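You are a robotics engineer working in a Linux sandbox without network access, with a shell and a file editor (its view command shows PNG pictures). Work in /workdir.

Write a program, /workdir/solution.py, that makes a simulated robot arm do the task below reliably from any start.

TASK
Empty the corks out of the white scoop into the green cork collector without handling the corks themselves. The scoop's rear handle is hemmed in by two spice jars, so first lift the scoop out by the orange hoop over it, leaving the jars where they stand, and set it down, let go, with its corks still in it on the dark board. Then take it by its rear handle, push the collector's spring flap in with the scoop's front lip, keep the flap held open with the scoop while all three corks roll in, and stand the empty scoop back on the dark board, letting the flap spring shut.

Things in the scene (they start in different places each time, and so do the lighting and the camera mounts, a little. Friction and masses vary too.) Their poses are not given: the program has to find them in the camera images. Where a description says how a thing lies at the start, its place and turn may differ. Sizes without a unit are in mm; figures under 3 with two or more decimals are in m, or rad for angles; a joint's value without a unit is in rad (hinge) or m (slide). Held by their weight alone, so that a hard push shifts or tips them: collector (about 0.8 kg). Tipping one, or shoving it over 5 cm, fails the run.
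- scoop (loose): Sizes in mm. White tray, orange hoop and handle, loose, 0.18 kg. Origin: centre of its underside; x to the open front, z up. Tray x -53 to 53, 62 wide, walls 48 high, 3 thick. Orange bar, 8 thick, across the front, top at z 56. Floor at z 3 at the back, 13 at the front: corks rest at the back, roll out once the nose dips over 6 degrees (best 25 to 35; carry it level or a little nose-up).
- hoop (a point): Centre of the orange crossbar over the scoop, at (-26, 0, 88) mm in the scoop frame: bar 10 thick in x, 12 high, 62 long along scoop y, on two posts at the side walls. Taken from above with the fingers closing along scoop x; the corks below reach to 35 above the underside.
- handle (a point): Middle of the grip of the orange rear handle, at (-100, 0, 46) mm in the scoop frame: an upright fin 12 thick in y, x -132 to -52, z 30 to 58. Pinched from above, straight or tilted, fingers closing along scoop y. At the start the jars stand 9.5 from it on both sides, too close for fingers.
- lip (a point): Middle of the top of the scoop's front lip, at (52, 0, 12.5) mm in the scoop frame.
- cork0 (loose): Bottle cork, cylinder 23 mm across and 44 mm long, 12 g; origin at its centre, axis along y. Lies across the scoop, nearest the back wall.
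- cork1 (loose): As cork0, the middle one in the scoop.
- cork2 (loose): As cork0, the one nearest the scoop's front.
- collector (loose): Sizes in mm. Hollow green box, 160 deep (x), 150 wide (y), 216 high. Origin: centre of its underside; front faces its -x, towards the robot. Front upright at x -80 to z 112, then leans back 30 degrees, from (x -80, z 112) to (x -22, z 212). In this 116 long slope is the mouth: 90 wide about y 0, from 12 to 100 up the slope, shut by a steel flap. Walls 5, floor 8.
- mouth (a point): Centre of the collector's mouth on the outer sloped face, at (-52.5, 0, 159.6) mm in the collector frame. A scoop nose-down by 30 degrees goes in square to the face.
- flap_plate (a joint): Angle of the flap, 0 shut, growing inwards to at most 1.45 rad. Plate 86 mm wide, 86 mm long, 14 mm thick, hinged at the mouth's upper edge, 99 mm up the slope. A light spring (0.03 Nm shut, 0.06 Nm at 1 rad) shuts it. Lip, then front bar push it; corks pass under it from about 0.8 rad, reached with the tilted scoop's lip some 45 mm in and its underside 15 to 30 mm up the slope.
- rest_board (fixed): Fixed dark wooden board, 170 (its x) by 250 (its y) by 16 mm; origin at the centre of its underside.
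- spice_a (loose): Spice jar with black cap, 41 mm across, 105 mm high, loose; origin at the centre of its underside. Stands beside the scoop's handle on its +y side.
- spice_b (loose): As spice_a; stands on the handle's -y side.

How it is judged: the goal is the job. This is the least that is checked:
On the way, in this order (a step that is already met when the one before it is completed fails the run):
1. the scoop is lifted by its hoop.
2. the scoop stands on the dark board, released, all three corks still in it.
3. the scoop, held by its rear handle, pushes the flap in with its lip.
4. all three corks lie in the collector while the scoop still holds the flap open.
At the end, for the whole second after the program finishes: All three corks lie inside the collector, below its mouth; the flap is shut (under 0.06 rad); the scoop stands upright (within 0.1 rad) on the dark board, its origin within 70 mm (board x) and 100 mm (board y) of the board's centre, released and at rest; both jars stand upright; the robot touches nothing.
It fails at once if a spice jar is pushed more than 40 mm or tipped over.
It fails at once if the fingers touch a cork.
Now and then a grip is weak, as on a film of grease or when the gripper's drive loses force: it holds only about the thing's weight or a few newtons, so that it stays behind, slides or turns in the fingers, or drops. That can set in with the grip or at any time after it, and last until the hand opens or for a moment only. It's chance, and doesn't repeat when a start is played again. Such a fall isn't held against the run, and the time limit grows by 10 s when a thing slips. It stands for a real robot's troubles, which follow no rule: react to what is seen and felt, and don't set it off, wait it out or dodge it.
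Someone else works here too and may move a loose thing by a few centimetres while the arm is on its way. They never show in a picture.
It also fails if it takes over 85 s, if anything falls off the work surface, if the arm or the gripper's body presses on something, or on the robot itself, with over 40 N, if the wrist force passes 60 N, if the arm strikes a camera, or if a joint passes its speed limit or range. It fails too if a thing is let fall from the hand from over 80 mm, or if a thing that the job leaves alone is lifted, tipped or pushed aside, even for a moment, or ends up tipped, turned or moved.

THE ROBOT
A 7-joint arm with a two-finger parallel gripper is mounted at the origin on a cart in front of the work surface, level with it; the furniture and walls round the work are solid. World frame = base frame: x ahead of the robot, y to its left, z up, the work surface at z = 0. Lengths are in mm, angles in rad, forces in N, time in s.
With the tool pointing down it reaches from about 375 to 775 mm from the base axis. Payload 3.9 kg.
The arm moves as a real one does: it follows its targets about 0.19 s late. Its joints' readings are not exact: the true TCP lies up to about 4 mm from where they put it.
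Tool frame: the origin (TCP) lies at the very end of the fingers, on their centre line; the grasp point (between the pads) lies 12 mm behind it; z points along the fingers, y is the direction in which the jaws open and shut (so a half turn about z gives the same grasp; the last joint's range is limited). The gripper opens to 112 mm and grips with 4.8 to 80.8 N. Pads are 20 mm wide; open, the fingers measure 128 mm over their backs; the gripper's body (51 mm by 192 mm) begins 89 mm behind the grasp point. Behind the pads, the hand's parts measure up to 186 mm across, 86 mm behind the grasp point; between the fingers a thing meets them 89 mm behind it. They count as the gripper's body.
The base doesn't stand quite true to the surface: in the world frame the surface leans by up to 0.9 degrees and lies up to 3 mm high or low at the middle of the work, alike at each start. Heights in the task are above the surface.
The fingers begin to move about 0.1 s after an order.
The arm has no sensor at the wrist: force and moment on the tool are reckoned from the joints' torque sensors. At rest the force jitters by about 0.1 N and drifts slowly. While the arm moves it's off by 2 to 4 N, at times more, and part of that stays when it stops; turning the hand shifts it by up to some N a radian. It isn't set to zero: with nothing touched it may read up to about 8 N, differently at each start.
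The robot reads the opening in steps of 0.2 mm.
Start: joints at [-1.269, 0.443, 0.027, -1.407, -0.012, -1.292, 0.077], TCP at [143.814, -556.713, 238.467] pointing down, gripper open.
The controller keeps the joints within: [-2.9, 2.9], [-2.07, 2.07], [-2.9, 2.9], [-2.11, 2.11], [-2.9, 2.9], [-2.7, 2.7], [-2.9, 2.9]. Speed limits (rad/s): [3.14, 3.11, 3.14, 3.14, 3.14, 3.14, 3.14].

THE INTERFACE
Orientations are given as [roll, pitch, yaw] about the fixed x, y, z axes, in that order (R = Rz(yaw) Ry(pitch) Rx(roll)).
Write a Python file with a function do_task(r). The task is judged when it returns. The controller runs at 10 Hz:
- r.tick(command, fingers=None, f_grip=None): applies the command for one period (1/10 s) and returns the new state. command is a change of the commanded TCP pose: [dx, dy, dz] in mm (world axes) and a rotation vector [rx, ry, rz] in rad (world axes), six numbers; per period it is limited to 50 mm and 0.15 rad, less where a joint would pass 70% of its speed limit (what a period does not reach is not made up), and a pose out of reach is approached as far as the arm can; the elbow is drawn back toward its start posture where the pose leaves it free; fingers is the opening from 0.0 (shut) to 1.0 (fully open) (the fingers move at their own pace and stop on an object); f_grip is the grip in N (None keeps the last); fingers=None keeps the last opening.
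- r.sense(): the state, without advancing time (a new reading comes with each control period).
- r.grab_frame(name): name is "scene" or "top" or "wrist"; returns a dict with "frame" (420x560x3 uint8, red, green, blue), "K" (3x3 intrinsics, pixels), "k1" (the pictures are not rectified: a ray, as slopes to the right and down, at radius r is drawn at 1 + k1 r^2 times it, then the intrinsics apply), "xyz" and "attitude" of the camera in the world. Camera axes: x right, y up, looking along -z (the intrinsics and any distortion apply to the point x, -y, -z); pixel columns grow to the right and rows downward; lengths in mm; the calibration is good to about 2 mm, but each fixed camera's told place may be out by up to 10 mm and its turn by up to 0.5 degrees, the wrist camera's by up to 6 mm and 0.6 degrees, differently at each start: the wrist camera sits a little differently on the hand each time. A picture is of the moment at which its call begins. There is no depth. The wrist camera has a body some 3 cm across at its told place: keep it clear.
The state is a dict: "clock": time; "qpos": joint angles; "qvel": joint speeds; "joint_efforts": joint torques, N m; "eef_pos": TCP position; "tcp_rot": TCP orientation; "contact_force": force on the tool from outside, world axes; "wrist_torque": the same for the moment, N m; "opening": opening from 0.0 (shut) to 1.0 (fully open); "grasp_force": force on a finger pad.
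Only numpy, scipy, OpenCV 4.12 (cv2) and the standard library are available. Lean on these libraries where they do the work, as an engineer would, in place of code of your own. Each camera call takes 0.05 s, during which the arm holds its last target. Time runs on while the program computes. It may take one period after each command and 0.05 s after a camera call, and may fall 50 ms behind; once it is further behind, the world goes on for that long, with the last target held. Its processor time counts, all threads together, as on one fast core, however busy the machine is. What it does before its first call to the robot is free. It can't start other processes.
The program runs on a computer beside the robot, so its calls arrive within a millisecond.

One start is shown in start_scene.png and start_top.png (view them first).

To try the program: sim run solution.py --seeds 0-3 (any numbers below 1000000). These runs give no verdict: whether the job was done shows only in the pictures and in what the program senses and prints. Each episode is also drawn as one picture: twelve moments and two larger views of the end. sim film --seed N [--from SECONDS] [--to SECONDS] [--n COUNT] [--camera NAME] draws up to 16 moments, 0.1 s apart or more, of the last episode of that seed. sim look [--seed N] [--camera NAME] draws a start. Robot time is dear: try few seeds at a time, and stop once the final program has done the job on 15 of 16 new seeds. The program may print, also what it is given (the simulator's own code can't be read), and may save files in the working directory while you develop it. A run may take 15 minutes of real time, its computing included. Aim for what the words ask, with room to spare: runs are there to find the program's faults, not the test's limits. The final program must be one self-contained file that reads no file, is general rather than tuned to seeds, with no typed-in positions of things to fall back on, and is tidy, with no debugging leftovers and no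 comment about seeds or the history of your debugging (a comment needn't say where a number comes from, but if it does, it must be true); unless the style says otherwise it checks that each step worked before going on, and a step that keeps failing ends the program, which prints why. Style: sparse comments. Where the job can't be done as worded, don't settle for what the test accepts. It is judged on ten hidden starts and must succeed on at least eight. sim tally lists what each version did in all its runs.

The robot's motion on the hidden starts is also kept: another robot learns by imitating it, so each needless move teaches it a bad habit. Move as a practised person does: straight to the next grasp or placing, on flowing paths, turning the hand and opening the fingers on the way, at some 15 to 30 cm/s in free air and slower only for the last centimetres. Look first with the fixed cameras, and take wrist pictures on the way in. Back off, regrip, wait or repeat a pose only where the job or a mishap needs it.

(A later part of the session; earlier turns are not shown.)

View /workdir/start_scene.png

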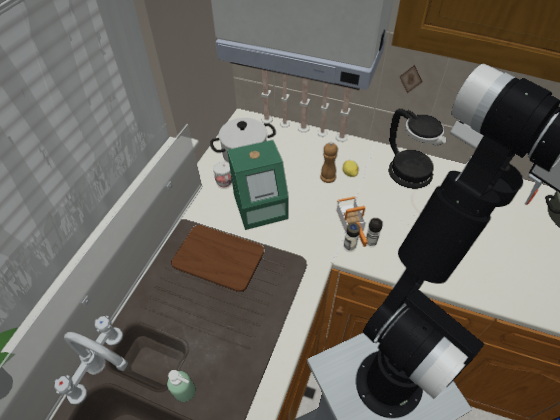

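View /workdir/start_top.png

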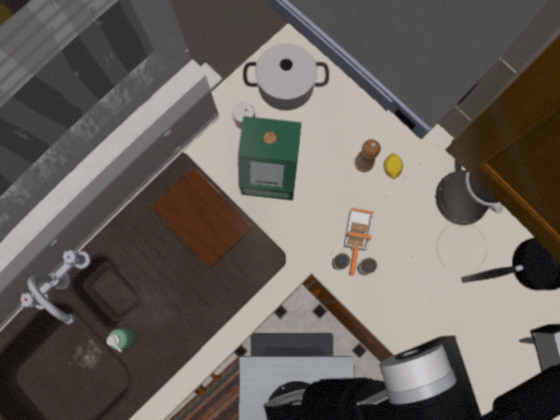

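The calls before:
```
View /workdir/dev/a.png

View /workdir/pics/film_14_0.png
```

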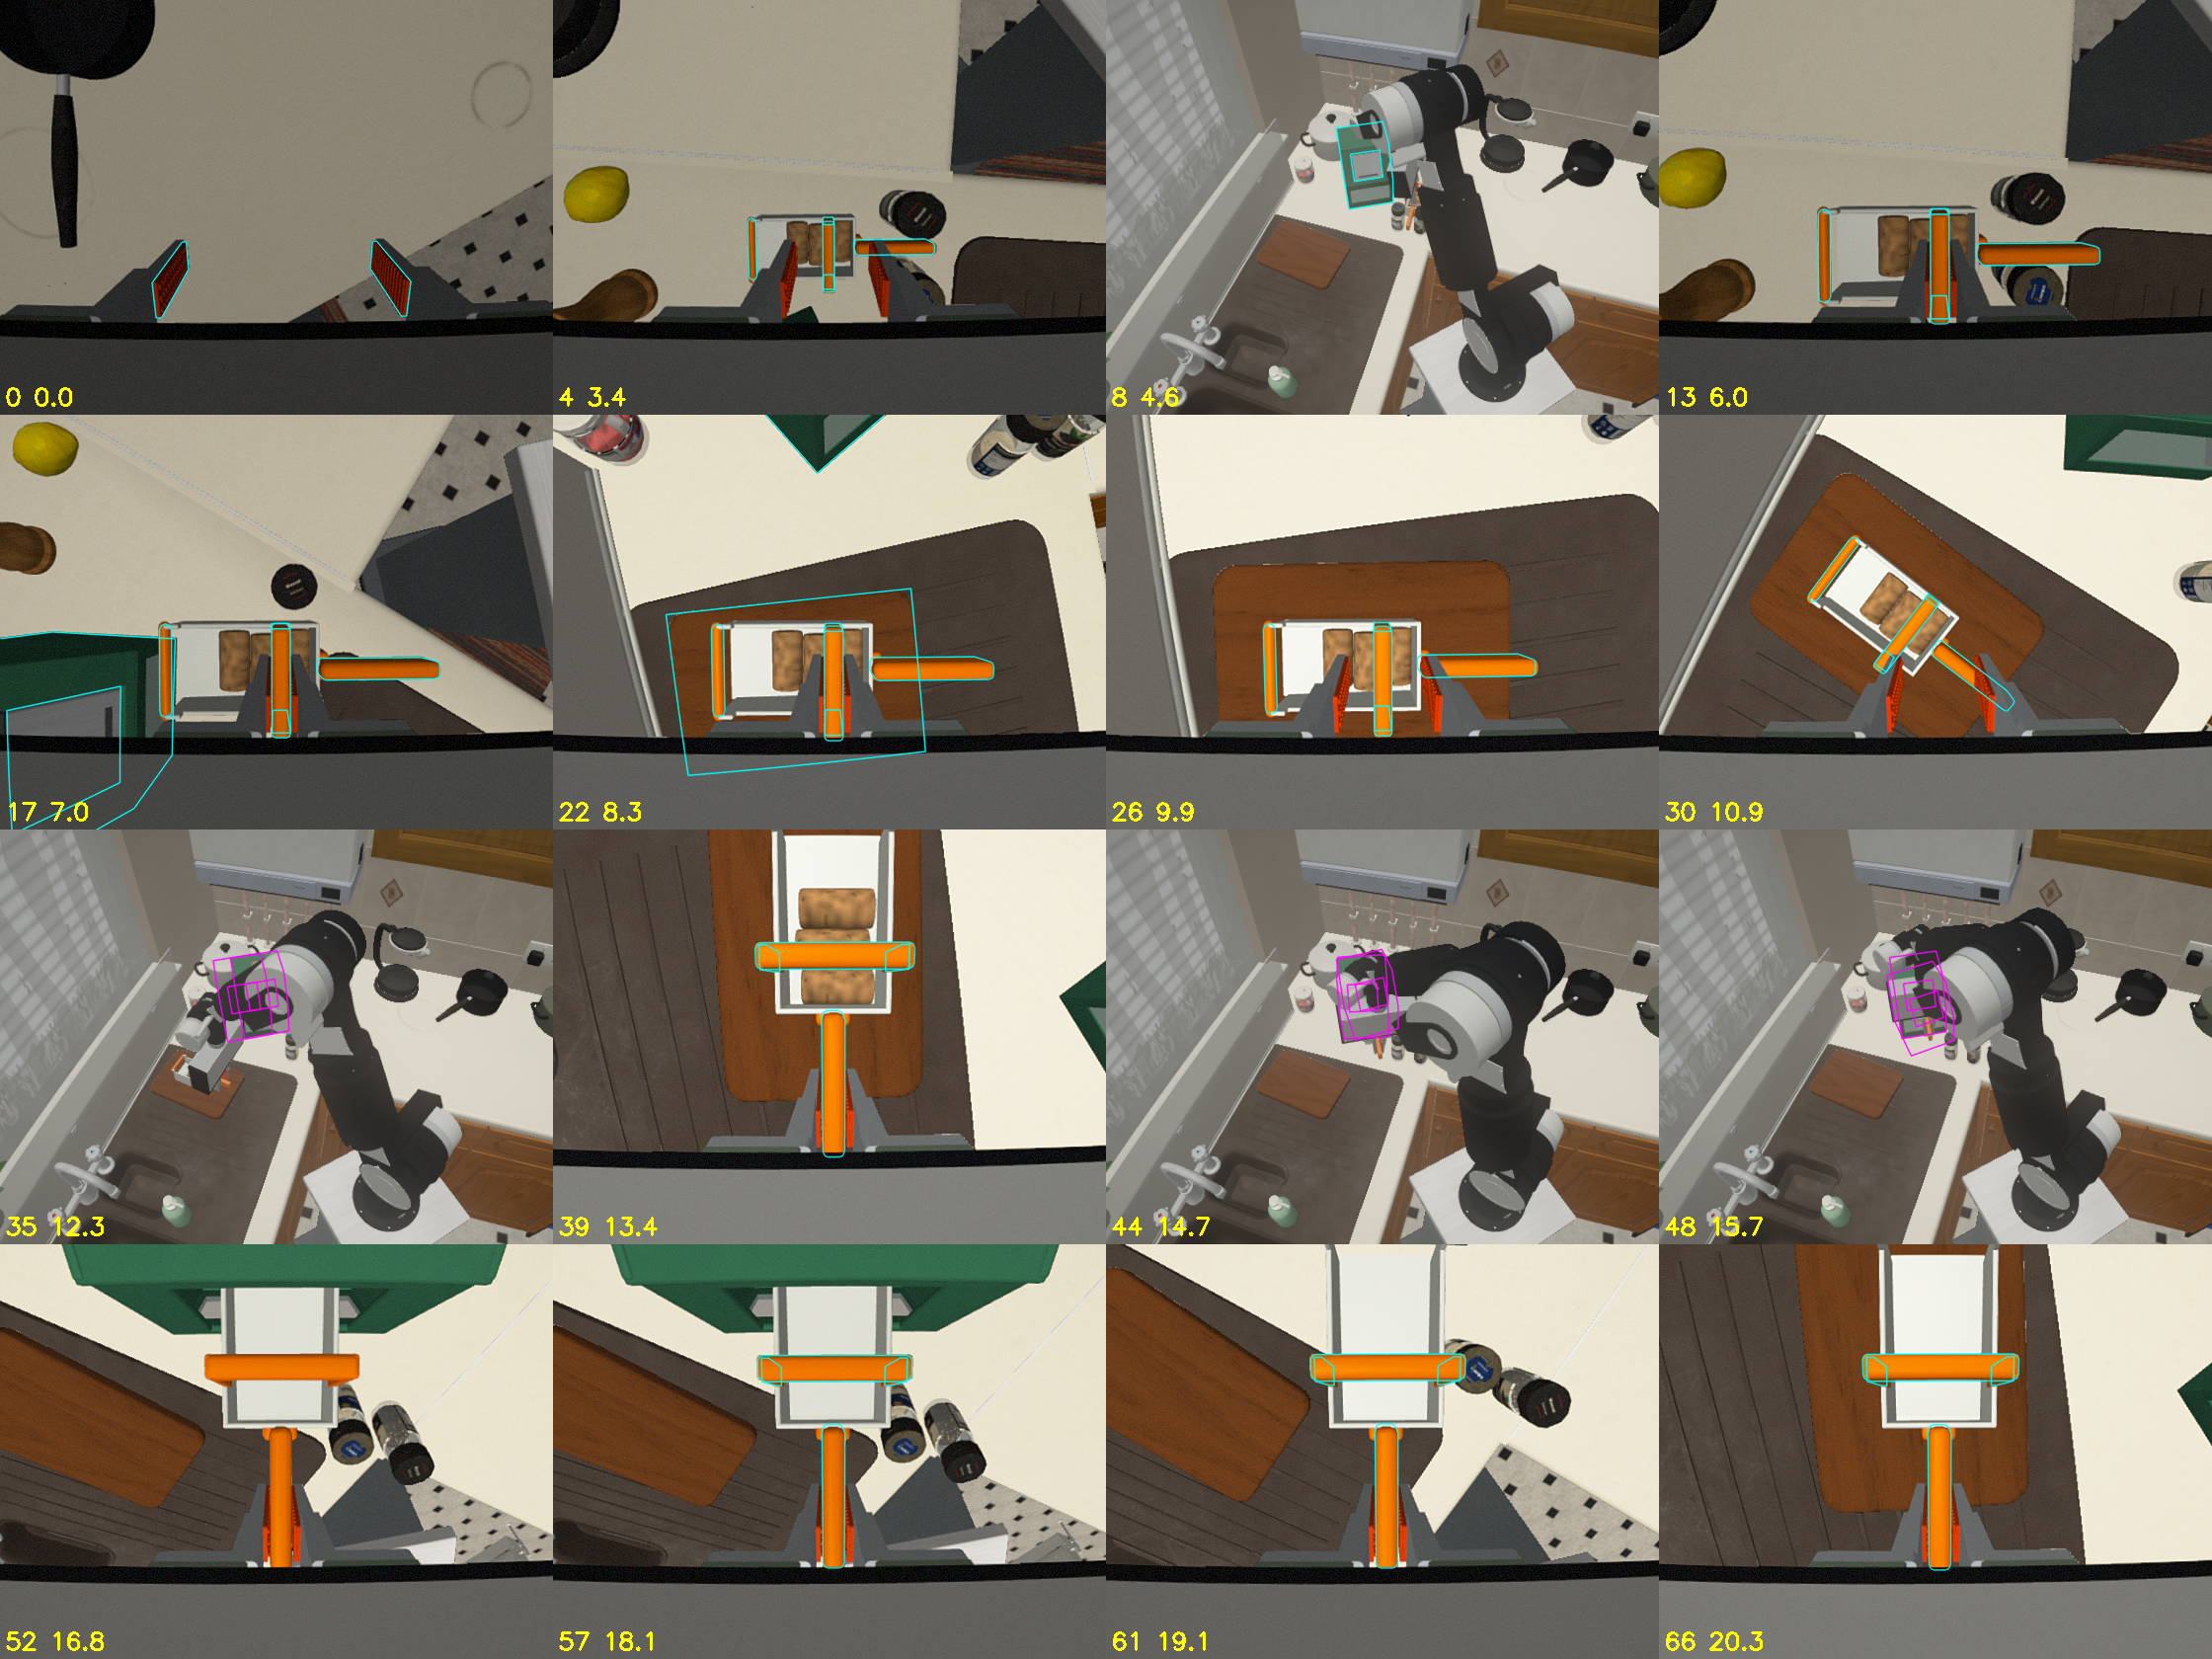

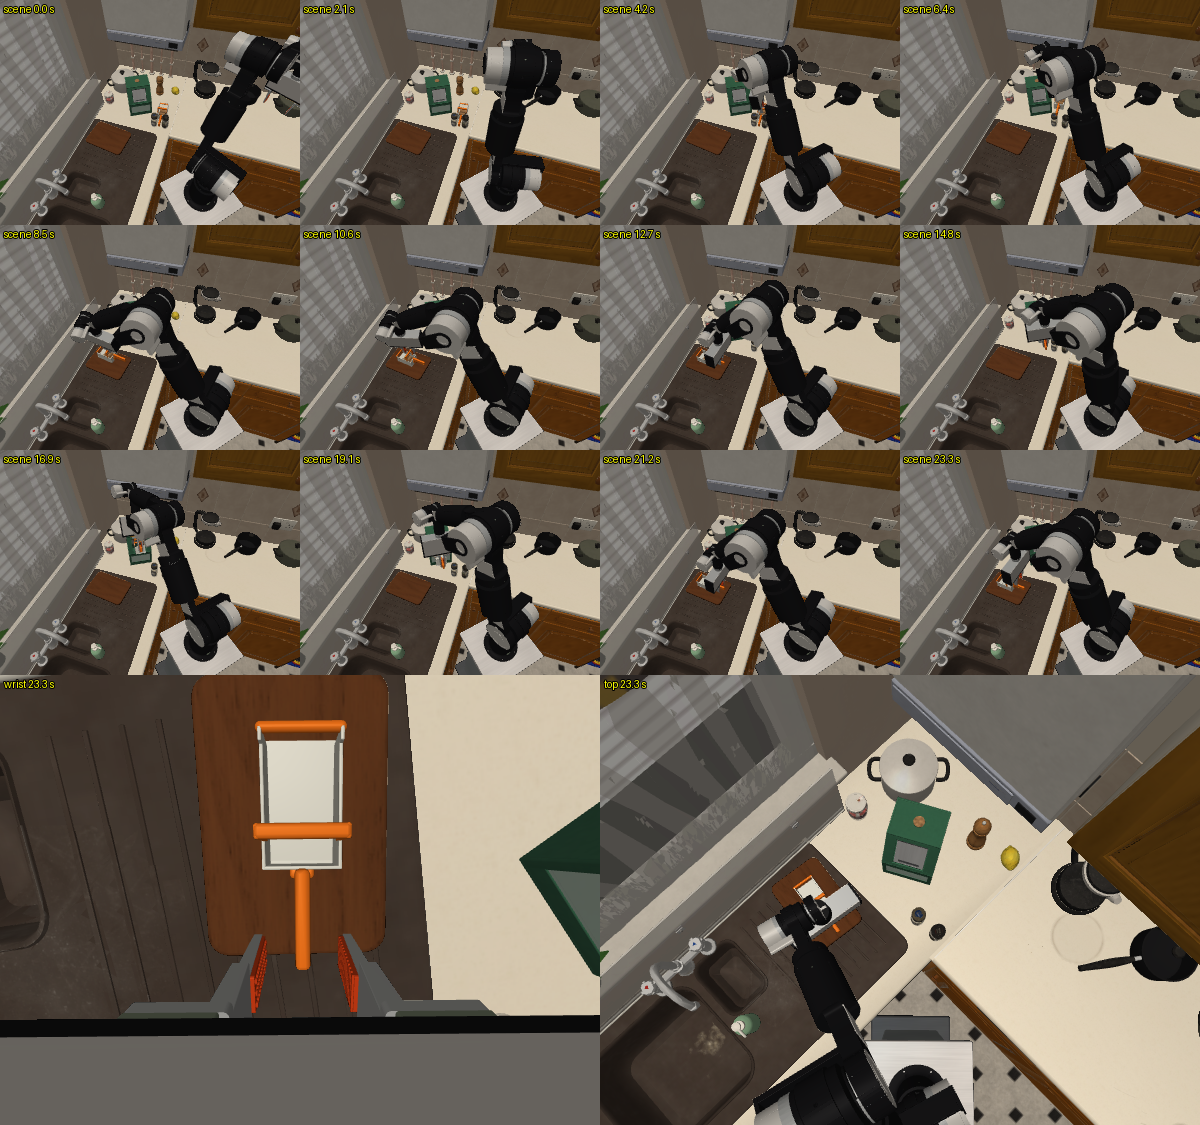

